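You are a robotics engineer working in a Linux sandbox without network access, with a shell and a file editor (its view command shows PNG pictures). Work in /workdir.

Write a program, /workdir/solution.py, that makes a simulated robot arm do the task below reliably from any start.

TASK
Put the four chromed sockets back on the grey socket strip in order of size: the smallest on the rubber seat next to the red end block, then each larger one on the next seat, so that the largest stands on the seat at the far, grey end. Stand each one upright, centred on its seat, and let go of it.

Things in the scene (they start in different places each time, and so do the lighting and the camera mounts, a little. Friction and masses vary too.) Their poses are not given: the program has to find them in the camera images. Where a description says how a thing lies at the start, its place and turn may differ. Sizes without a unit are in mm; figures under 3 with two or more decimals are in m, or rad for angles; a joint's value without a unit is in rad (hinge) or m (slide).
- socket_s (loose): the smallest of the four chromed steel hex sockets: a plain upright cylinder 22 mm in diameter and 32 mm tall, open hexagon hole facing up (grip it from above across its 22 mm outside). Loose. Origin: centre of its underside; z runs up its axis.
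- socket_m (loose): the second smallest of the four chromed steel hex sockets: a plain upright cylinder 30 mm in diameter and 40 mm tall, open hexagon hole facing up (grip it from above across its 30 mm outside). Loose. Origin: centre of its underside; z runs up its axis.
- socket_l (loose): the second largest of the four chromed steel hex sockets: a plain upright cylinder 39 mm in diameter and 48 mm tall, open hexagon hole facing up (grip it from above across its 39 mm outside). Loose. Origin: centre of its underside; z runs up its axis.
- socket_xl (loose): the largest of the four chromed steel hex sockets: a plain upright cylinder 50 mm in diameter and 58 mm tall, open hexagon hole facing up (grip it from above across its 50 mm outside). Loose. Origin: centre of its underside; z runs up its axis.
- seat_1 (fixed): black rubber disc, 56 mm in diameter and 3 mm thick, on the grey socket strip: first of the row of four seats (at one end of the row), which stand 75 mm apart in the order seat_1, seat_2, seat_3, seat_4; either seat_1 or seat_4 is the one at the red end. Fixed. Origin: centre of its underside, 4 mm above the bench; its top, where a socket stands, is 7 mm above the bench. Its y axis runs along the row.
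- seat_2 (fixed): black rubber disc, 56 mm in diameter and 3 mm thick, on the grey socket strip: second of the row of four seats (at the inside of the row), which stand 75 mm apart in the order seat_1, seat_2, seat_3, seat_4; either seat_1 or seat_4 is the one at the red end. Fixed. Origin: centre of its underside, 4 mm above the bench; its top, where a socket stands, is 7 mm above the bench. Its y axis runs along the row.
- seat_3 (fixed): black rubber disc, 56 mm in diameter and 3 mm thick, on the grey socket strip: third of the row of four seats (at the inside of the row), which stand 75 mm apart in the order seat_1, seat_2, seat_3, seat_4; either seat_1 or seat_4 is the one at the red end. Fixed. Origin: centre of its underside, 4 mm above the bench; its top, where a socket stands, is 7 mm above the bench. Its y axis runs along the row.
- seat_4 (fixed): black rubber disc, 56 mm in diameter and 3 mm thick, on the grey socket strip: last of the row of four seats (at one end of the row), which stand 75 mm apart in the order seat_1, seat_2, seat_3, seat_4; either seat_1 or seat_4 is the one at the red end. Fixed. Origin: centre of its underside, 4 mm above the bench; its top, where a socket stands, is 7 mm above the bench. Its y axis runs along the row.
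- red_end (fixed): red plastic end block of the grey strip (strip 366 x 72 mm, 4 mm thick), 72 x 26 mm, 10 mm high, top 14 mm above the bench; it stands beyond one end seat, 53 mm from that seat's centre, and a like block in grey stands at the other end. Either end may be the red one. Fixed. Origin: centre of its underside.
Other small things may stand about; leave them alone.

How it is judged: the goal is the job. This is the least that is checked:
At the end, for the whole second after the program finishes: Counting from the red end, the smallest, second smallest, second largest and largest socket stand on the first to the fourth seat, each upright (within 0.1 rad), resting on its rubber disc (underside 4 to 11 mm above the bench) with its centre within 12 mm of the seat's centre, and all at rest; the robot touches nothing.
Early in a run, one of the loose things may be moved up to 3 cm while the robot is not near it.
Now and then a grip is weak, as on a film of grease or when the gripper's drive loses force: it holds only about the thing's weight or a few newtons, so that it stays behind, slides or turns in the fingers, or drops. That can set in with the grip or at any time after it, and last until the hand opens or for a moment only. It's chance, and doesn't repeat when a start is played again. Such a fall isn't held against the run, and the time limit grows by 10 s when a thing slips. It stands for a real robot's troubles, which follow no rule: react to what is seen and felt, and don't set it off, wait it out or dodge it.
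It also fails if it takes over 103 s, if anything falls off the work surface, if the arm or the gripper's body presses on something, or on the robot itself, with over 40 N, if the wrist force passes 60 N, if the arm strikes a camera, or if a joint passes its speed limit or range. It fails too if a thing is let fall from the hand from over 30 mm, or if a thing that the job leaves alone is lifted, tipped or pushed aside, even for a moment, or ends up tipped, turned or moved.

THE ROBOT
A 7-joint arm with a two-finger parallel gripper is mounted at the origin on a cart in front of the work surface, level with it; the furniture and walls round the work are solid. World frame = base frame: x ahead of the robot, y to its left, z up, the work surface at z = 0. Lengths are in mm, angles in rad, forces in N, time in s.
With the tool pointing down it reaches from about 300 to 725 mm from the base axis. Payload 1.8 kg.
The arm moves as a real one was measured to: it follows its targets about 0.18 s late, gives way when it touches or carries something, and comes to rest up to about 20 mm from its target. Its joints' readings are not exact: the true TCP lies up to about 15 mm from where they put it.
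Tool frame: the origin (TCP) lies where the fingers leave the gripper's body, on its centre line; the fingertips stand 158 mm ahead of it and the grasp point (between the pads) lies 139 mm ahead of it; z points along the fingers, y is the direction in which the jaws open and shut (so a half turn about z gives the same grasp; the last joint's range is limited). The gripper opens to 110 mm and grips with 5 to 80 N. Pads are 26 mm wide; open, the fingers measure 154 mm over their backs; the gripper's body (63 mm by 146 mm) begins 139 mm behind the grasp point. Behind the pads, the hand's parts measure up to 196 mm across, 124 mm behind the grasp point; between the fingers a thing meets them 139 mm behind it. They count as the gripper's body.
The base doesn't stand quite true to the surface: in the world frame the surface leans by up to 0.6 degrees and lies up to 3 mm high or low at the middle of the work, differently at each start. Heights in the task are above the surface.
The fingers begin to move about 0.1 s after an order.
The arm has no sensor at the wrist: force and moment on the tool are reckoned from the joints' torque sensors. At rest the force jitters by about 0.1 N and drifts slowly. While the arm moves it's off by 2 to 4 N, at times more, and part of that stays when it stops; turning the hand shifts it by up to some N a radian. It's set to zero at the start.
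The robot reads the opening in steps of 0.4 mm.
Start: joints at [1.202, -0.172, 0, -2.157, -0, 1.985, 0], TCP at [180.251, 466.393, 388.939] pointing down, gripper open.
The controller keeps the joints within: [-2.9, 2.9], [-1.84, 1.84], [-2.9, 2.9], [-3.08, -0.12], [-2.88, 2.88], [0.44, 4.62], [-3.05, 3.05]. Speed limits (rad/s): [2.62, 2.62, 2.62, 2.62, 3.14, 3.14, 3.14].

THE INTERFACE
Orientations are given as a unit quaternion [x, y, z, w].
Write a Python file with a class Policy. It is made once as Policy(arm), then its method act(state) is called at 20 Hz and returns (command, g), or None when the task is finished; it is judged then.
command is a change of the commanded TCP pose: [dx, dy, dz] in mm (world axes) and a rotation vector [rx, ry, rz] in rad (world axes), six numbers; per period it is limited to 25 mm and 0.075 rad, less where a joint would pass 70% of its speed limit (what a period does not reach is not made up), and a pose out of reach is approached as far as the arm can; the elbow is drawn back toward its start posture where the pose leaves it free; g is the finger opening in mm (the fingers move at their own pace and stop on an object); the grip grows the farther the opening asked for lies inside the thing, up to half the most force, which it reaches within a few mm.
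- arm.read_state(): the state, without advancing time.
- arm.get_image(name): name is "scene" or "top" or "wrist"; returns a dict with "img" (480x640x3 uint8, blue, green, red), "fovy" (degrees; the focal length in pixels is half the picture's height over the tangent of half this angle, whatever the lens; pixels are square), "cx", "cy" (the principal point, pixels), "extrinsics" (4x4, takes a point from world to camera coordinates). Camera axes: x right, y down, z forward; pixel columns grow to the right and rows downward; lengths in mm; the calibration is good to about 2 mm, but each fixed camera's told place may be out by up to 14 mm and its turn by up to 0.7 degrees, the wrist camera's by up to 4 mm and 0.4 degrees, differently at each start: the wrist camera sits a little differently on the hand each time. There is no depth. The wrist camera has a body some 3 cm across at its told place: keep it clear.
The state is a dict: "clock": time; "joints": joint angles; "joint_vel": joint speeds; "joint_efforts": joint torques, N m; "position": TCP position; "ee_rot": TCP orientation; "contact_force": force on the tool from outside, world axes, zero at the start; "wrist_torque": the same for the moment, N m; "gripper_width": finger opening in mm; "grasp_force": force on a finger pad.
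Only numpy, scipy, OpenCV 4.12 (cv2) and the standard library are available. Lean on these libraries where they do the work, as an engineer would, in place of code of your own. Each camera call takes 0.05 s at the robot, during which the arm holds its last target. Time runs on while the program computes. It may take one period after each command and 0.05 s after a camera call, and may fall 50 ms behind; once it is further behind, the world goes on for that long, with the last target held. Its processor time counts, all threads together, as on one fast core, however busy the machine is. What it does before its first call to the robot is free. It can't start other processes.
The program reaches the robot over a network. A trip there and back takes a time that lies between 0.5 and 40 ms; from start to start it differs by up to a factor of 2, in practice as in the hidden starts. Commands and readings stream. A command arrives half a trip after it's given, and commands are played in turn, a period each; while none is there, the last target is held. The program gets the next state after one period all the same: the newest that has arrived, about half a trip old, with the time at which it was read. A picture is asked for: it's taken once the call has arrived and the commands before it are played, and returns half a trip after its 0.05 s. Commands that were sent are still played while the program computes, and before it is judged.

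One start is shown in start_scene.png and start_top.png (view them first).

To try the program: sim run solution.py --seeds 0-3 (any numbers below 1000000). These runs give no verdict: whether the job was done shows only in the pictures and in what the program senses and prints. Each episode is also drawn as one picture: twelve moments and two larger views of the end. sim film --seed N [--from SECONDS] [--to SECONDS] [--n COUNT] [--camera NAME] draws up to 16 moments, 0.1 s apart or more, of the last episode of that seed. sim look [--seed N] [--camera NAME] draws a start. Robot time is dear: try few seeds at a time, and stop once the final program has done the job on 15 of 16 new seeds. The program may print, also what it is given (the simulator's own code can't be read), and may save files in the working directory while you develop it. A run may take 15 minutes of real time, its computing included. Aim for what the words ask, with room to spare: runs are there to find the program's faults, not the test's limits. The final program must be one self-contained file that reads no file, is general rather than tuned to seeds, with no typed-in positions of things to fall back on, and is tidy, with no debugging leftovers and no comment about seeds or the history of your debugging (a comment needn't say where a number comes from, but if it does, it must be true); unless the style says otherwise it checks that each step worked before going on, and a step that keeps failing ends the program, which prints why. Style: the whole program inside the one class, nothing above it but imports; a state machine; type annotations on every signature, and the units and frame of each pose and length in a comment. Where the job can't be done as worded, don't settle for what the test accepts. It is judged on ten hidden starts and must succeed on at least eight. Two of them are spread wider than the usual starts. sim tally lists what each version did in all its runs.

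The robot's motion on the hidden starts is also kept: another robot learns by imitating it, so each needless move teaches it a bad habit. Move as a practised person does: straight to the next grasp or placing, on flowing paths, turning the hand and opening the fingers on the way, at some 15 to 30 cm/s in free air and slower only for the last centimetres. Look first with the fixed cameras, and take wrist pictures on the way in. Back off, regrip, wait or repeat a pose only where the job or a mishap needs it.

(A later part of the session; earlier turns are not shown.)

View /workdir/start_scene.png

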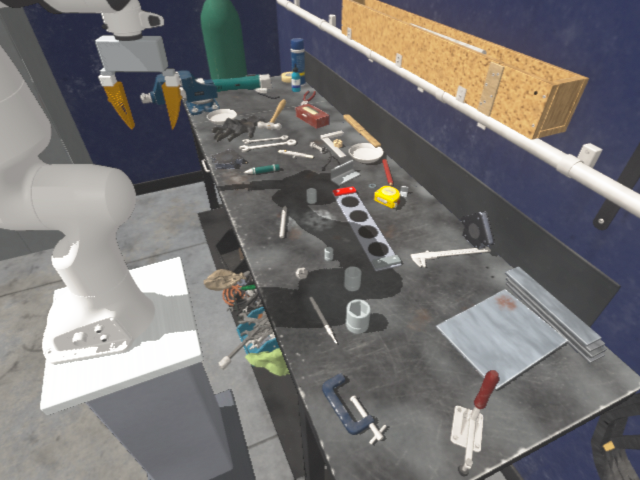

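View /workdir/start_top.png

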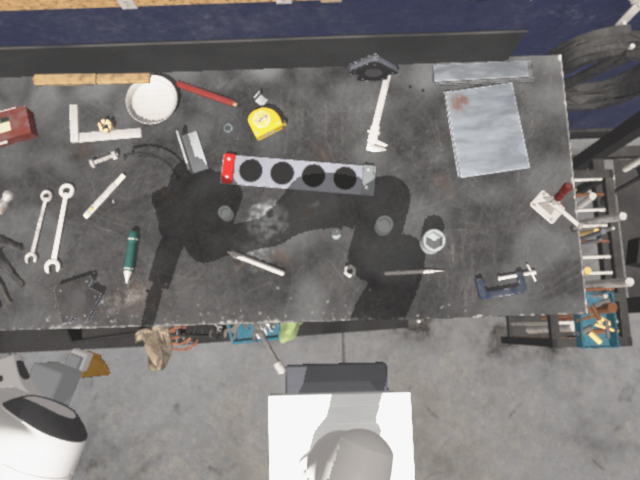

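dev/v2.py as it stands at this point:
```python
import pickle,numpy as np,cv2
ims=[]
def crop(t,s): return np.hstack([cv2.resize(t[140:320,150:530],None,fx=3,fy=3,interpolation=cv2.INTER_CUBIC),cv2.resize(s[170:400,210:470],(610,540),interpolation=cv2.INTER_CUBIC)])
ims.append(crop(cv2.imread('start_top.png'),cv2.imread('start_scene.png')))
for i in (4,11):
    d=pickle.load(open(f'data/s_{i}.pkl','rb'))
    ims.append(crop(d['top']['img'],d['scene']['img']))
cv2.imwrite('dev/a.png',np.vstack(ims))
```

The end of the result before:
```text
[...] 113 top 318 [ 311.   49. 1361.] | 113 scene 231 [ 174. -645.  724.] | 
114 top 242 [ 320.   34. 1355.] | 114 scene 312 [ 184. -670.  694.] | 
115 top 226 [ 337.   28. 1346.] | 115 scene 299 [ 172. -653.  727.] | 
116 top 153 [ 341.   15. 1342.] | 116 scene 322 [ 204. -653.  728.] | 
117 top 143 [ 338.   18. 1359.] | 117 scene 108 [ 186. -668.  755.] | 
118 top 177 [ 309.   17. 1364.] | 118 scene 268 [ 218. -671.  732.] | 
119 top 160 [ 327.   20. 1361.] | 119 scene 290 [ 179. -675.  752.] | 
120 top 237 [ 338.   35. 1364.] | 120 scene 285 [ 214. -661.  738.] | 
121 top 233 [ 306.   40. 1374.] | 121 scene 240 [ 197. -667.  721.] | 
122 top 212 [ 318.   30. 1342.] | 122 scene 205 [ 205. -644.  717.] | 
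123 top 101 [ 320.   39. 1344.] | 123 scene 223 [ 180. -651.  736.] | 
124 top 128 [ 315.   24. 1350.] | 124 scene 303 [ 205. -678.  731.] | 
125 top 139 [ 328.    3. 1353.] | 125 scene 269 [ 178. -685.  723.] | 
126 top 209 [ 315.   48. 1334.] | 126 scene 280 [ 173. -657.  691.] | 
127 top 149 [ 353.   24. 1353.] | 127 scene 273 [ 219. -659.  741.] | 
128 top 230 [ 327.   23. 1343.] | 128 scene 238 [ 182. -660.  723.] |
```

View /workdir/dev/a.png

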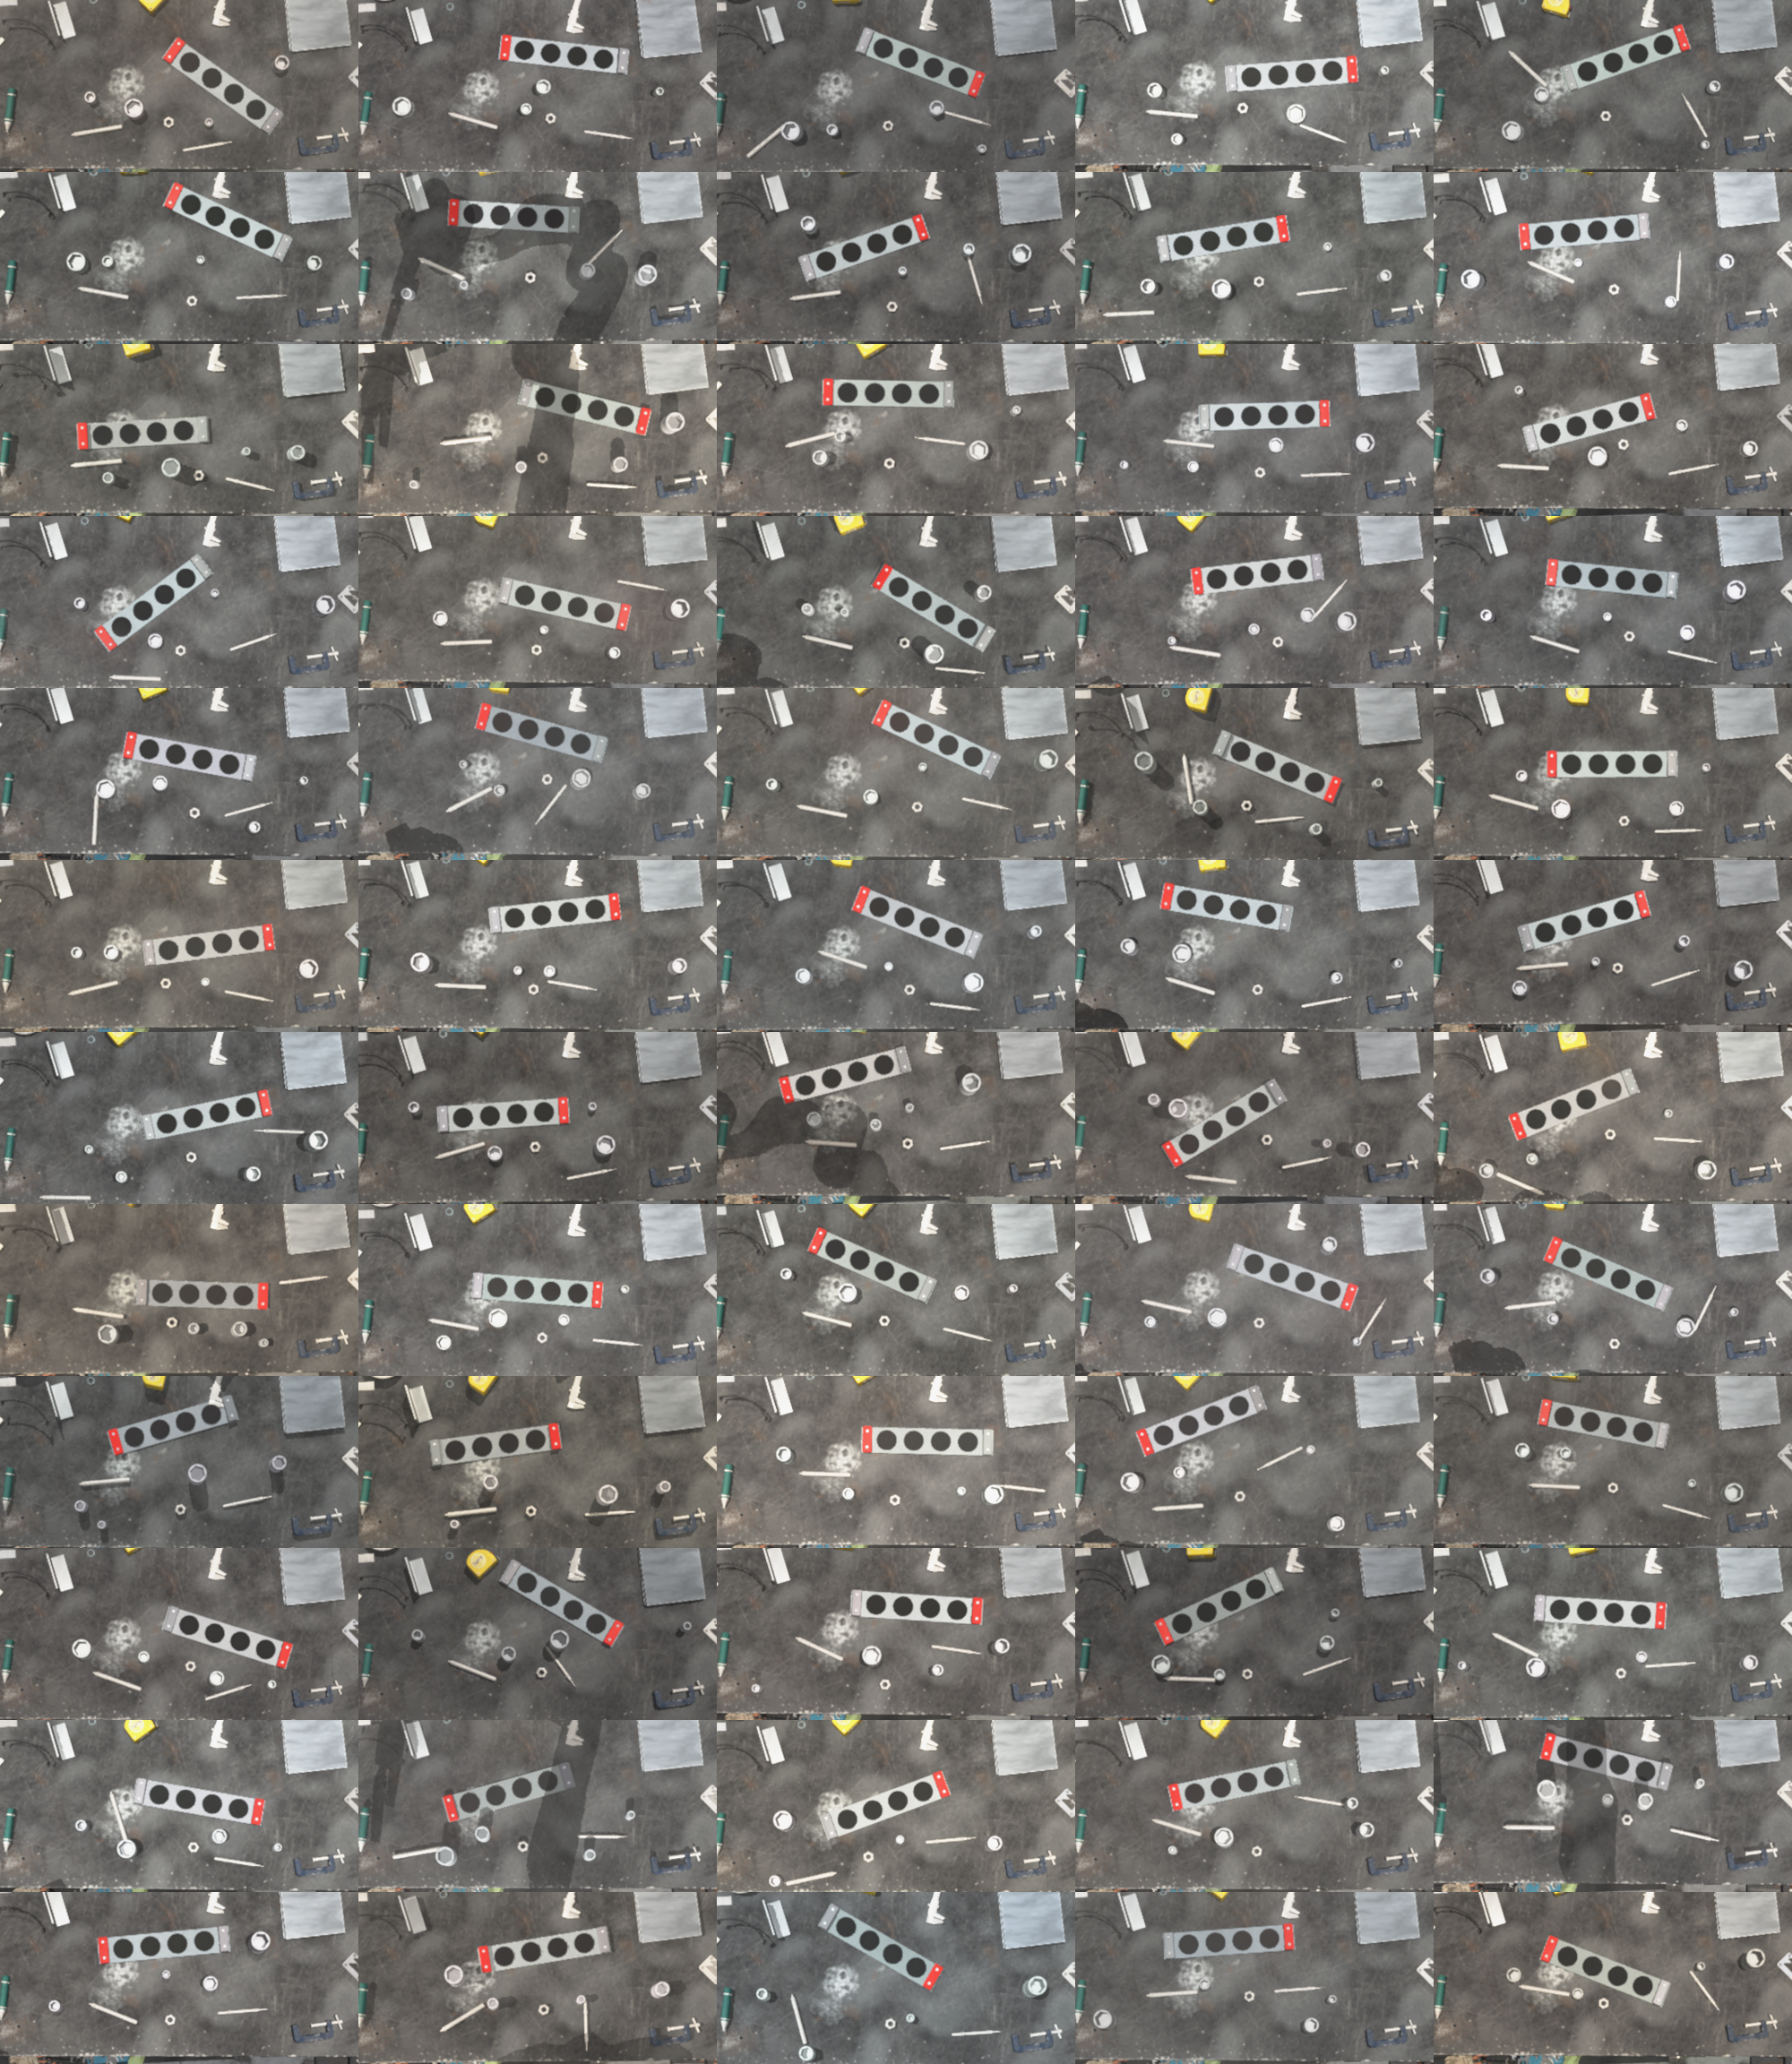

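```bash
cd /workdir; cat > dev/per.py <<'E'
import pickle,numpy as np,cv2,itertools,time
from scipy.ndimage import maximum_filter
cv2.setNumThreads(1)
RAD=[11,15,19.5,25];HT=[32,40,48,58]
def view(c):
    f=240/np.tan(np.radians(c['fovy'])/2);K=np.array([[f,0,c['cx']],[0,f,c['cy']],[0,0,1]])
    v=dict(P=K@c['extrinsics'][:3],eye=np.linalg.inv(c['extrinsics'])[:3,3],img=c['img'])
    v['log']=np.log(cv2.cvtColor(c['img'],cv2.COLOR_BGR2GRAY).astype('f4')+20)
    v['edge']=edges(v['log'],0.6,5,EPS)
    return v
EPS=0.04
def edges(L,sig,k,eps):
    L=cv2.GaussianBlur(L,(0,0),sig)
    gx=cv2.Sobel(L,-1,1,0,scale=1/8);gy=cv2.Sobel(L,-1,0,1,scale=1/8)
    n=cv2.dilate(cv2.magnitude(gx,gy),np.ones((k,k),'u1'))+eps
    return cv2.merge([gx/n,gy/n])
def proj(v,P):
    q=P@v['P'][:,:3].T+v['P'][:,3];return (q[...,:2]/q[...,2:]).astype('f4')
def plan(v,img,lo,hi,z,s):
    H=v['P']@np.array([[s,0,lo[0]],[0,s,lo[1]],[0,0,z],[0,0,1]])
    return cv2.warpPerspective(img,H,tuple(((np.array(hi)-lo)/s).astype(int)),flags=cv2.INTER_CUBIC|cv2.WARP_INVERSE_MAP,borderMode=cv2.BORDER_REPLICATE)
def ringmap(v,lo,hi,z,r,s):
    e=edges(plan(v,v['log'],lo,hi,z,s),0.7,7,0.025)
    n=int(r/s)+3;y,x=np.mgrid[-n:n+1,-n:n+1];d=np.hypot(x,y)+1e-6
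    w=np.clip(1-abs(d-r/s),0,1);w/=w.sum()
    return cv2.filter2D(e[...,0],-1,(-w*x/d).astype('f4'))+cv2.filter2D(e[...,1],-1,(-w*y/d).astype('f4'))
def peaks(m,lo,s,k):
    i,j=np.nonzero(m==cv2.dilate(m,np.ones((9,9),'u1')));o=np.argsort(-m[i,j])[:k]
    return np.c_[j[o],i[o]]*s+lo,m[i[o],j[o]]
LO=np.array([290,-500]);HI=np.array([790,500])
def strip(v):
    s=2;m=-ringmap(v,LO,HI,7,28,s);c,_=peaks(m,LO,s,6)
    im=plan(v,v['img'],LO,HI,14,s).astype('f4');red=cv2.blur(np.clip((im[...,2]-im[...,1])/(im[...,2]+20),0,.5),(7,7))
    a=np.radians(np.arange(0,360,.5));u=np.c_[np.cos(a),np.sin(a)]
    at=lambda M,d:cv2.remap(M,((c[:,None]+d*u-LO)/s).astype('f4'),None,cv2.INTER_LINEAR)
    sc=sum(at(m,75*k) for k in range(4))+2*at(red,-53)
    i,j=np.unravel_index(sc.argmax(),sc.shape)
    return c[i]+75*np.arange(4)[:,None]*u[j],sc.max()
def outline(v,base,r,h):
    t=v['eye'][:2]-base[:2];a0=np.arctan2(t[1],t[0]);half=np.arccos(min(r/np.linalg.norm(t),1))
    def arc(a,z): 
        n=np.c_[np.cos(a),np.sin(a),0*a];return n*r+[0,0,z],np.cross([0,0,1],n)
    far=arc(a0+np.linspace(half,2*np.pi-half,14),h);near=arc(a0+np.linspace(-half,half,14)[1:-1],h);foot=arc(a0+np.linspace(-half,half,12),0)
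    zs=np.linspace(.1,.9,7)*h
    sides=[(np.c_[np.tile(r*np.array([np.cos(a0+s*half),np.sin(a0+s*half)]),(7,1)),zs],np.tile([0,0,s],(7,1))) for s in(-1,1)]
    parts=[far,near,foot]+sides
    return np.vstack([p[0] for p in parts]),np.vstack([p[1] for p in parts])
def support(v,base,r,h,half,step):
    pts,tan=outline(v,base,r,h)
    t=proj(v,base+pts+tan)-proj(v,base+pts);n=np.c_[t[:,1],-t[:,0]]/np.linalg.norm(t,axis=1)[:,None]
    g=np.arange(-half,half+.1,step);B=base+np.stack(np.meshgrid(g,g,[0]),-1).reshape(-1,3)
    e=cv2.remap(v['edge'],proj(v,B[:,None]+pts),None,cv2.INTER_LINEAR)
    al=abs((e*n).sum(-1));ac=abs(e[...,0]*n[:,1]-e[...,1]*n[:,0])
    sc=(al-ac).mean(1);k=sc.argmax();return B[k],sc[k]
def survey(d):
    T=view(d['top']);S=view(d['scene'])
    st,a=strip(T);ss,b=strip(S);off=(ss-st).mean(0)
    C=[]
    for r,h in zip(RAD,HT):
        c,m=peaks(ringmap(T,LO,HI,h,r-.5,1.5),LO,1.5,8);L=[]
        for p,q in zip(c,m):
            bb,w=support(S,np.r_[p+off,0],r,h,14,2);L.append((q+w,q,w,p,bb[:2]-p-off))
        C.append(sorted(L,key=lambda x:-x[0]))
    best=max((cmb for cmb in itertools.product(*[c[:4] for c in C]) if all(np.linalg.norm(x[3]-y[3])>25 for x,y in itertools.combinations(cmb,2))),key=lambda c:sum(x[0] for x in c))
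    return T,st,(a,b),off,C,best
if __name__=='__main__':
    np.set_printoptions(precision=0,suppress=True);ims=[]
    for i in list(range(16))+list(range(99,160)):
        d=pickle.load(open(f'data/s_{i}.pkl','rb'));t=time.process_time();T,st,ab,off,C,best=survey(d);t=time.process_time()-t
        o=[]
        for k in range(4):
            alt=[c for c in C[k] if all(np.linalg.norm(c[3]-b[3])>25 for b in best)][0]
            o.append('%.2f+%.2f (%.2f+%.2f) %s%s'%(best[k][1],best[k][2],alt[1],alt[2],best[k][4],'!!' if best[k][0]-alt[0]<.15 else '  '))
        print(i,'%.2fs %.1f %.1f'%(t,*ab),off,*o,sep='|')
        row=[plan(T,T['img'],b[3]-40,b[3]+40.01,h,1) for b,h in zip(best,HT)]
        for im,r in zip(row,RAD): cv2.circle(im,(40,40),int(r+5),(0,255,0),1)
        im=np.hstack(row+[np.zeros((80,10,3),'u1')]);cv2.putText(im,str(i),(0,12),0,.45,(0,255,255));ims.append(im)
    ims+=[0*im]*3
    cv2.imwrite('dev/a.png',np.vstack([np.hstack(ims[5*j:5*j+5]) for j in range(16)]))
E
python3 dev/per.py
```

View /workdir/dev/a.png

```text
0|0.32s 4.0 3.3|[-2. 12.]|0.63+0.40 (0.48+0.17) [-2.  8.]  |0.65+0.42 (0.75+0.16) [-2. -6.]!!|0.67+0.46 (0.43+0.10) [ 0. 12.]  |0.66+0.54 (0.40+0.10) [ -2. -10.]  
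1|0.15s 3.9 4.2|[ 15. -20.]|0.71+0.47 (0.61+0.13) [-0.  0.]  |0.72+0.46 (0.72+0.21) [-0.  0.]  |0.77+0.62 (0.42+0.19) [-0. -2.]  |0.73+0.44 (0.43+0.17) [-0.  2.]  
2|0.15s 4.1 3.5|[-18.  10.]|0.50+0.34 (0.52+0.10) [ 0. -4.]  |0.64+0.49 (0.74+0.15) [ 0. -4.]  |0.68+0.46 (0.40+0.14) [0. 2.]  |0.69+0.45 (0.34+0.13) [2. 0.]  
3|0.14s 4.0 3.8|[-7. 10.]|0.65+0.29 (0.58+0.09) [  2. -10.]  |0.74+0.34 (0.77+0.12) [ -2. -14.]  |0.74+0.40 (0.44+0.12) [2. 2.]  |0.71+0.47 (0.41+0.11) [-0.  2.]  
4|0.14s 3.7 4.2|[4. 2.]|0.62+0.10 (0.53+0.18) [ 8. 12.]!!|0.72+0.53 (0.75+0.24) [ 0. -2.]  |0.75+0.36 (0.41+0.13) [-6.  6.]  |0.76+0.51 (0.40+0.13) [ 4. -4.]  
5|0.14s 3.8 4.1|[ 2. -5.]|0.61+0.35 (0.52+0.15) [-4.  2.]  |0.74+0.27 (0.75+0.18) [-6.  2.]!!|0.70+0.41 (0.43+0.14) [ 4. -0.]  |0.74+0.45 (0.33+0.47) [2. 0.]  
6|0.15s 4.0 3.8|[ 7. 20.]|0.69+0.45 (0.61+0.12) [-2.  4.]  |0.75+0.50 (0.74+0.17) [ 0. -4.]  |0.69+0.44 (0.44+0.15) [-2. -2.]  |0.64+0.41 (0.35+0.43) [-2.  2.]  
7|0.15s 4.0 4.1|[-8.  2.]|0.68+0.30 (0.63+0.08) [2. 4.]  |0.72+0.32 (0.74+0.18) [4. 4.]!!|0.73+0.37 (0.41+0.15) [-2. -0.]  |0.73+0.41 (0.40+0.14) [-4. -0.]  
8|0.15s 4.0 3.6|[ 9. -6.]|0.68+0.38 (0.60+0.10) [2. 6.]  |0.68+0.40 (0.77+0.15) [-2. -2.]  |0.66+0.44 (0.43+0.14) [2. 6.]  |0.68+0.55 (0.38+0.12) [ 4. 10.]  
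9|0.14s 4.0 4.2|[-18.   6.]|0.68+0.31 (0.52+0.19) [0. 0.]  |0.76+0.33 (0.76+0.14) [0. 0.]  |0.70+0.46 (0.44+0.12) [0. 0.]  |0.77+0.45 (0.42+0.14) [-2.  8.]  
10|0.14s 4.0 3.9|[12. 10.]|0.66+0.42 (0.61+0.11) [ 0. 14.]  |0.66+0.42 (0.76+0.21) [-2.  8.]!!|0.74+0.54 (0.42+0.14) [-2. -2.]  |0.74+0.55 (0.44+0.17) [0. 4.]  
11|0.15s 4.0 3.7|[  0. -12.]|0.69+0.48 (0.50+0.27) [ 2. -4.]  |0.62+0.51 (0.75+0.20) [2. 2.]  |0.56+0.39 (0.41+0.14) [ 0. -4.]  |0.67+0.60 (0.32+0.22) [4. 4.]  
12|0.14s 3.9 3.9|[ -1. -16.]|0.70+0.43 (0.64+0.09) [2. 0.]  |0.71+0.33 (0.75+0.17) [ 0. -6.]!!|0.71+0.44 (0.42+0.14) [2. 0.]  |0.59+0.36 (0.42+0.13) [ 0. -4.]  
13|0.14s 4.0 4.1|[-17.  -8.]|0.71+0.41 (0.45+0.24) [2. 0.]  |0.67+0.49 (0.76+0.16) [2. 0.]  |0.69+0.62 (0.43+0.16) [2. 2.]  |0.68+0.55 (0.42+0.14) [2. 2.]  
14|0.15s 4.0 3.9|[0. 2.]|0.63+0.56 (0.52+0.21) [-2. -2.]  |0.68+0.50 (0.79+0.17) [0. 6.]  |0.68+0.43 (0.42+0.14) [-2.  0.]  |0.68+0.50 (0.41+0.14) [-2.  2.]  
15|0.15s 4.0 4.1|[ -2. -16.]|0.69+0.19 (0.62+0.09) [0. 2.]  |0.71+0.46 (0.76+0.22) [-4. -0.]  |0.71+0.42 (0.42+0.16) [-2.  2.]  |0.72+0.43 (0.42+0.15) [4. 4.]  
99|0.15s 4.0 3.5|[-1. 12.]|0.53+0.39 (0.52+0.18) [ 4. -2.]  |0.60+0.51 (0.69+0.22) [0. 4.]  |0.62+0.55 (0.42+0.14) [-4. -4.]  |0.61+0.59 (0.40+0.14) [-4. -6.]  
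100|0.15s 4.0 4.2|[-7. 13.]|0.66+0.34 (0.53+0.18) [-0.  2.]  |0.74+0.30 (0.76+0.16) [-4.  2.]!!|0.70+0.45 (0.45+0.11) [2. 2.]  |0.70+0.37 (0.39+0.11) [-2.  4.]  
101|0.14s 3.3 3.3|[20.  6.]|0.72+0.51 (0.66+0.15) [ -6. -14.]  |0.70+0.42 (0.72+0.18) [-8.  2.]  |0.75+0.32 (0.42+0.08) [-6.  0.]  |0.76+0.33 (0.44+0.13) [-10.  14.]  
102|0.14s 3.9 3.5|[ 14. -17.]|0.62+0.51 (0.65+0.21) [-6.  2.]  |0.75+0.31 (0.72+0.27) [-10. -14.]!!|0.73+0.36 (0.38+0.26) [-2.  4.]  |0.72+0.24 (0.40+0.12) [ 0. 14.]  
103|0.14s 4.0 4.1|[-15.  -2.]|0.66+0.41 (0.52+0.09) [0. 2.]  |0.63+0.36 (0.77+0.21) [ 2. -0.]!!|0.63+0.31 (0.42+0.12) [4. 4.]  |0.66+0.43 (0.36+0.15) [2. 2.]  
104|0.15s 3.8 4.1|[ 1. 10.]|0.73+0.54 (0.64+0.18) [-2. -4.]  |0.76+0.56 (0.75+0.20) [ 0. -2.]  |0.65+0.35 (0.38+0.15) [-6.  4.]  |0.73+0.50 (0.33+0.25) [-8.  4.]  
105|0.14s 4.0 4.0|[-4. 20.]|0.71+0.30 (0.52+0.16) [-2. -4.]  |0.69+0.38 (0.74+0.20) [-2.  2.]!!|0.71+0.45 (0.44+0.12) [ 0. -2.]  |0.75+0.27 (0.34+0.45) [-2.  6.]  
106|0.15s 4.0 3.4|[-19. -24.]|0.54+0.35 (0.58+0.11) [4. 4.]  |0.64+0.43 (0.80+0.19) [ 2. -2.]!!|0.64+0.48 (0.40+0.15) [4. 8.]  |0.68+0.61 (0.39+0.13) [ 8. 10.]  
107|0.15s 3.9 3.9|[ 11. -14.]|0.69+0.42 (0.64+0.09) [0. 0.]  |0.71+0.38 (0.73+0.14) [2. 2.]  |0.74+0.39 (0.44+0.10) [-2. -2.]  |0.74+0.56 (0.41+0.09) [2. 4.]  
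108|0.15s 4.0 3.9|[-4. 24.]|0.64+0.38 (0.53+0.16) [2. 0.]  |0.69+0.52 (0.76+0.20) [ 4. -2.]  |0.71+0.45 (0.41+0.08) [-4.  4.]  |0.66+0.43 (0.38+0.12) [-2.  0.]  
109|0.14s 3.7 4.1|[ 7. -2.]|0.62+0.15 (0.63+0.10) [-0. -2.]!!|0.66+0.37 (0.76+0.17) [-0. -2.]!!|0.74+0.52 (0.43+0.12) [-0. -2.]  |0.75+0.39 (0.40+0.12) [-2.  4.]  
110|0.15s 4.1 3.4|[ 4. 10.]|0.60+0.47 (0.51+0.20) [ -2. -10.]  |0.70+0.52 (0.75+0.28) [0. 4.]  |0.62+0.51 (0.38+0.15) [ -4. -14.]  |0.73+0.55 (0.34+0.42) [-2. -2.]  
111|0.14s 4.0 4.1|[-4.  4.]|0.54+0.46 (0.51+0.15) [6. 4.]  |0.63+0.51 (0.77+0.27) [2. 4.]!!|0.61+0.59 (0.36+0.24) [-2.  4.]  |0.60+0.58 (0.41+0.13) [-4.  2.]  
112|0.15s 4.0 3.2|[ 5. 20.]|0.63+0.50 (0.53+0.16) [ -6. -10.]  |0.76+0.17 (0.44+0.26) [4. 8.]  |0.69+0.39 (0.39+0.09) [-2.  6.]  |0.67+0.47 (0.38+0.11) [-4. -6.]  
113|0.15s 3.9 3.4|[-17. -20.]|0.73+0.29 (0.62+0.11) [ -4. -10.]  |0.72+0.35 (0.75+0.24) [ 0. -6.]!!|0.74+0.39 (0.38+0.18) [ 4. -2.]  |0.76+0.45 (0.40+0.10) [6. 2.]  
114|0.14s 3.9 4.1|[-21.   2.]|0.67+0.35 (0.52+0.14) [2. 4.]  |0.68+0.37 (0.75+0.24) [-0. -2.]!!|0.69+0.52 (0.45+0.13) [ 0. -2.]  |0.68+0.43 (0.40+0.09) [ 2. -2.]  
115|0.14s 3.8 4.1|[  9. -17.]|0.69+0.32 (0.61+0.08) [-2.  0.]  |0.73+0.31 (0.77+0.17) [-2.  2.]!!|0.75+0.32 (0.44+0.13) [-6. -2.]  |0.76+0.45 (0.40+0.14) [-4. -2.]  
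116|0.14s 4.1 4.0|[ 5. -6.]|0.70+0.47 (0.52+0.12) [ 0. -2.]  |0.73+0.58 (0.76+0.20) [2. 0.]  |0.70+0.44 (0.41+0.16) [-4. -8.]  |0.74+0.60 (0.40+0.13) [4. 4.]  
117|0.14s 3.9 4.2|[  3. -13.]|0.48+0.33 (0.61+0.14) [0. 8.]!!|0.58+0.52 (0.74+0.14) [-2.  8.]  |0.71+0.56 (0.41+0.21) [ 4. -0.]  |0.71+0.57 (0.43+0.18) [-2.  2.]  
118|0.15s 4.0 3.7|[ 2. 16.]|0.68+0.33 (0.53+0.16) [-2.  4.]  |0.72+0.42 (0.76+0.21) [0. 0.]  |0.63+0.34 (0.44+0.12) [ 0. -4.]  |0.72+0.45 (0.40+0.12) [ 0. -4.]  
119|0.14s 4.0 3.1|[ 5. 16.]|0.67+0.35 (0.64+0.07) [-2.  0.]  |0.70+0.37 (0.74+0.19) [ 4. 14.]!!|0.70+0.43 (0.46+0.11) [-6. -4.]  |0.70+0.47 (0.41+0.14) [ -8. -10.]  
120|0.14s 4.0 4.1|[-3. -2.]|0.72+0.47 (0.54+0.12) [4. 4.]  |0.71+0.53 (0.76+0.20) [4. 2.]  |0.71+0.26 (0.43+0.15) [0. 0.]  |0.68+0.37 (0.42+0.14) [-2. -0.]  
121|0.15s 4.0 3.7|[ 4. 18.]|0.66+0.36 (0.51+0.26) [-2.  4.]  |0.72+0.17 (0.65+0.21) [6. 2.]!!|0.69+0.59 (0.42+0.11) [ 0. -4.]  |0.70+0.49 (0.35+0.28) [-2. -2.]  
122|0.14s 4.1 3.8|[11. 22.]|0.68+0.38 (0.63+0.07) [0. 2.]  |0.71+0.38 (0.72+0.20) [ 0. 14.]  |0.68+0.31 (0.45+0.09) [0. 6.]  |0.72+0.51 (0.34+0.46) [-4. -4.]  
123|0.15s 3.9 4.0|[8. 4.]|0.58+0.51 (0.53+0.17) [ 2. -2.]  |0.62+0.52 (0.80+0.14) [-2.  0.]  |0.70+0.30 (0.37+0.12) [-4.  8.]  |0.75+0.43 (0.38+0.17) [-4. 14.]  
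124|0.14s 4.0 4.1|[6. 6.]|0.71+0.38 (0.51+0.18) [ 4. -2.]  |0.73+0.41 (0.76+0.20) [-4.  6.]  |0.72+0.44 (0.46+0.12) [ 0. -2.]  |0.72+0.35 (0.40+0.13) [-2.  2.]  
125|0.15s 4.0 4.1|[ -7. -10.]|0.70+0.39 (0.60+0.09) [ 0. -0.]  |0.71+0.32 (0.76+0.20) [6. 2.]!!|0.62+0.46 (0.44+0.11) [6. 2.]  |0.74+0.46 (0.39+0.11) [-4.  2.]  
126|0.15s 3.9 4.1|[ -4. -20.]|0.64+0.44 (0.61+0.08) [2. 2.]  |0.64+0.41 (0.74+0.24) [2. 0.]!!|0.66+0.55 (0.41+0.11) [0. 0.]  |0.71+0.47 (0.39+0.14) [4. 6.]  
127|0.14s 4.0 3.8|[10. 21.]|0.69+0.50 (0.53+0.18) [0. 2.]  |0.68+0.58 (0.77+0.21) [-6. -4.]  |0.70+0.52 (0.43+0.13) [2. 8.]  |0.70+0.61 (0.34+0.45) [-4.  0.]  
128|0.15s 3.9 3.5|[13. 12.]|0.61+0.54 (0.54+0.19) [ -8. -10.]  |0.66+0.53 (0.73+0.17) [-6. -6.]  |0.67+0.40 (0.43+0.10) [ 2. 10.]  |0.71+0.34 (0.42+0.12) [0. 6.]  
129|0.14s 4.1 3.7|[-34. -21.]|0.66+0.46 (0.52+0.13) [6. 0.]  |0.68+0.49 (0.78+0.21) [8. 4.]  |0.69+0.53 (0.41+0.19) [ 4. -6.]  |0.76+0.66 (0.43+0.13) [10.  6.]  
130|0.14s 3.9 4.1|[24. 12.]|0.70+0.43 (0.65+0.13) [-4. 10.]  |0.67+0.51 (0.75+0.22) [-4.  8.]  |0.74+0.55 (0.42+0.09) [-4. -2.]  |0.76+0.57 (0.45+0.14) [ 0. -4.]  
131|0.14s 4.0 4.0|[-4. -6.]|0.69+0.36 (0.56+0.19) [-4. -0.]  |0.72+0.36 (0.76+0.15) [4. 8.]  |0.73+0.31 (0.43+0.13) [ 0. -0.]  |0.73+0.47 (0.41+0.14) [-4. -0.]  
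132|0.15s 4.0 3.6|[-33. -22.]|0.62+0.52 (0.50+0.11) [2. 6.]  |0.64+0.53 (0.76+0.18) [2. 4.]  |0.70+0.50 (0.41+0.18) [-2.  0.]  |0.69+0.61 (0.44+0.15) [2. 8.]  
133|0.15s 4.1 3.9|[ -2. -19.]|0.66+0.55 (0.52+0.13) [2. 8.]  |0.76+0.20 (0.63+0.32) [6. 6.]!!|0.70+0.59 (0.56+0.19) [2. 8.]  |0.68+0.40 (0.44+0.17) [-2.  0.]  
134|0.15s 4.1 4.1|[-9. 10.]|0.66+0.41 (0.58+0.10) [2. 2.]  |0.67+0.48 (0.77+0.17) [2. 4.]  |0.70+0.34 (0.41+0.14) [0. 4.]  |0.71+0.60 (0.37+0.43) [2. 2.]  
135|0.13s 4.1 4.1|[-7.  6.]|0.54+0.50 (0.50+0.12) [-2.  2.]  |0.64+0.38 (0.76+0.15) [0. 2.]!!|0.62+0.41 (0.38+0.12) [0. 2.]  |0.73+0.50 (0.37+0.11) [4. 4.]  
136|0.14s 4.0 3.8|[12. 14.]|0.69+0.35 (0.61+0.10) [0. 2.]  |0.72+0.36 (0.76+0.14) [-2.  2.]  |0.71+0.44 (0.38+0.16) [-2.  8.]  |0.73+0.30 (0.40+0.14) [0. 6.]  
137|0.14s 3.9 3.7|[9. 4.]|0.68+0.48 (0.60+0.08) [ 0. -8.]  |0.68+0.33 (0.78+0.12) [-2.  2.]!!|0.68+0.41 (0.40+0.14) [-2. -6.]  |0.58+0.38 (0.31+0.40) [-2. -0.]  
138|0.15s 4.1 4.0|[-3.  4.]|0.58+0.43 (0.53+0.11) [6. 0.]  |0.70+0.47 (0.75+0.19) [-2. -2.]  |0.69+0.53 (0.44+0.14) [0. 2.]  |0.72+0.36 (0.42+0.14) [-2. -4.]  
139|0.14s 3.9 4.0|[-2.  9.]|0.66+0.51 (0.53+0.19) [ 0. -6.]  |0.74+0.17 (0.64+0.26) [0. 6.]!!|0.70+0.36 (0.40+0.10) [-2.  6.]  |0.66+0.46 (0.40+0.07) [-2. -4.]  
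140|0.15s 3.8 4.1|[ 9. -7.]|0.67+0.49 (0.55+0.11) [-2. -2.]  |0.70+0.50 (0.74+0.23) [-4.  0.]  |0.71+0.54 (0.42+0.18) [ 6. -4.]  |0.76+0.56 (0.33+0.25) [ 2. -2.]  
141|0.15s 4.1 3.8|[12. 12.]|0.55+0.46 (0.66+0.10) [-4.  4.]  |0.67+0.59 (0.78+0.22) [-6. -2.]  |0.56+0.36 (0.37+0.18) [-4.  6.]  |0.70+0.60 (0.42+0.17) [-6.  0.]  
142|0.15s 3.9 4.1|[-3.  2.]|0.67+0.27 (0.44+0.26) [2. 2.]  |0.75+0.20 (0.61+0.27) [6. 8.]!!|0.64+0.31 (0.36+0.20) [-4.  0.]  |0.61+0.46 (0.38+0.11) [2. 2.]  
143|0.15s 4.0 3.8|[ 4. 11.]|0.71+0.37 (0.51+0.16) [ 4. -6.]  |0.65+0.32 (0.78+0.18) [-2. -2.]!!|0.67+0.63 (0.40+0.13) [  2. -10.]  |0.72+0.53 (0.39+0.11) [-4.  2.]  
144|0.14s 3.8 4.0|[ 1. 24.]|0.69+0.41 (0.61+0.11) [  0. -10.]  |0.64+0.39 (0.76+0.19) [-4. -2.]!!|0.78+0.44 (0.44+0.14) [-6.  2.]  |0.78+0.55 (0.41+0.13) [  0. -14.]  
145|0.14s 3.6 3.8|[ 9. -9.]|0.74+0.51 (0.53+0.26) [ 0. -0.]  |0.76+0.21 (0.72+0.22) [4. 8.]!!|0.76+0.40 (0.43+0.15) [-2. -2.]  |0.76+0.41 (0.42+0.15) [-8. -4.]  
146|0.14s 4.0 4.1|[13.  9.]|0.64+0.46 (0.52+0.25) [-2. -4.]  |0.66+0.42 (0.75+0.18) [ 2. 12.]!!|0.67+0.28 (0.39+0.16) [-2.  2.]  |0.76+0.47 (0.46+0.18) [-2.  2.]  
147|0.14s 4.0 4.1|[-4. -2.]|0.68+0.37 (0.55+0.10) [-2. -2.]  |0.69+0.44 (0.74+0.20) [ 2. -0.]  |0.72+0.55 (0.41+0.16) [4. 2.]  |0.66+0.42 (0.43+0.15) [ 0. -0.]  
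148|0.14s 4.1 4.2|[-3.  4.]|0.70+0.36 (0.51+0.21) [-6.  2.]  |0.67+0.33 (0.78+0.16) [0. 4.]!!|0.71+0.39 (0.44+0.15) [-6.  4.]  |0.74+0.41 (0.43+0.15) [2. 2.]  
149|0.13s 3.9 3.5|[-0. -2.]|0.68+0.32 (0.61+0.11) [  2. -12.]  |0.70+0.37 (0.75+0.19) [-2.  2.]!!|0.73+0.58 (0.44+0.16) [-2.  6.]  |0.71+0.43 (0.34+0.18) [-0. -6.]  
150|0.14s 3.8 3.9|[-2. -4.]|0.70+0.46 (0.59+0.11) [ 2. -0.]  |0.70+0.36 (0.75+0.18) [-6. -6.]!!|0.71+0.41 (0.43+0.13) [-2. -2.]  |0.66+0.45 (0.38+0.11) [-4. -6.]  
151|0.14s 4.0 4.0|[-5. 12.]|0.56+0.54 (0.56+0.12) [ 2. -4.]  |0.59+0.55 (0.79+0.21) [ 0. -4.]!!|0.55+0.50 (0.42+0.16) [-2.  2.]  |0.57+0.51 (0.40+0.16) [-4.  0.]  
152|0.14s 3.8 3.6|[ 15. -12.]|0.67+0.48 (0.60+0.13) [-4.  4.]  |0.76+0.16 (0.69+0.20) [ -8. -14.]!!|0.69+0.56 (0.36+0.26) [-6. -4.]  |0.67+0.39 (0.40+0.13) [ 0. 14.]  
153|0.13s 3.9 4.1|[ -1. -12.]|0.62+0.51 (0.59+0.13) [-2. -0.]  |0.72+0.50 (0.75+0.23) [4. 2.]  |0.70+0.58 (0.41+0.19) [4. 4.]  |0.69+0.51 (0.31+0.39) [-2.  2.]  
154|0.13s 3.9 3.5|[-19.  10.]|0.55+0.56 (0.50+0.20) [-2. -4.]  |0.71+0.54 (0.77+0.24) [-2. -4.]  |0.57+0.59 (0.44+0.19) [-2. -4.]  |0.54+0.50 (0.33+0.45) [0. 2.]  
155|0.13s 4.1 4.1|[-19.  -6.]|0.66+0.29 (0.53+0.17) [-0.  0.]  |0.68+0.39 (0.75+0.15) [2. 4.]  |0.68+0.40 (0.41+0.13) [-2.  2.]  |0.70+0.51 (0.40+0.12) [-2. -0.]  
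156|0.14s 4.0 3.7|[  1. -24.]|0.50+0.45 (0.48+0.17) [-2.  4.]  |0.79+0.25 (0.64+0.38) [4. 6.]!!|0.57+0.61 (0.41+0.21) [-2. 10.]  |0.70+0.54 (0.33+0.34) [ 2. -0.]  
157|0.13s 4.0 3.9|[11. -4.]|0.64+0.44 (0.46+0.23) [ 0. -2.]  |0.68+0.45 (0.75+0.19) [ 0. -6.]  |0.70+0.42 (0.38+0.13) [ 2. -8.]  |0.68+0.55 (0.35+0.17) [2. 2.]  
158|0.14s 4.0 3.2|[ 5. -4.]|0.66+0.44 (0.55+0.22) [-2. -2.]  |0.74+0.23 (0.51+0.13) [ 4. 10.]  |0.76+0.51 (0.42+0.08) [-4. -2.]  |0.74+0.20 (0.42+0.17) [-2. 14.]  
159|0.14s 3.9 3.8|[-8. 13.]|0.67+0.35 (0.52+0.33) [ 4. -8.]  |0.78+0.19 (0.70+0.22) [2. 0.]!!|0.72+0.36 (0.42+0.17) [-4.  2.]  |0.72+0.53 (0.42+0.16) [ 6. -8.]
```

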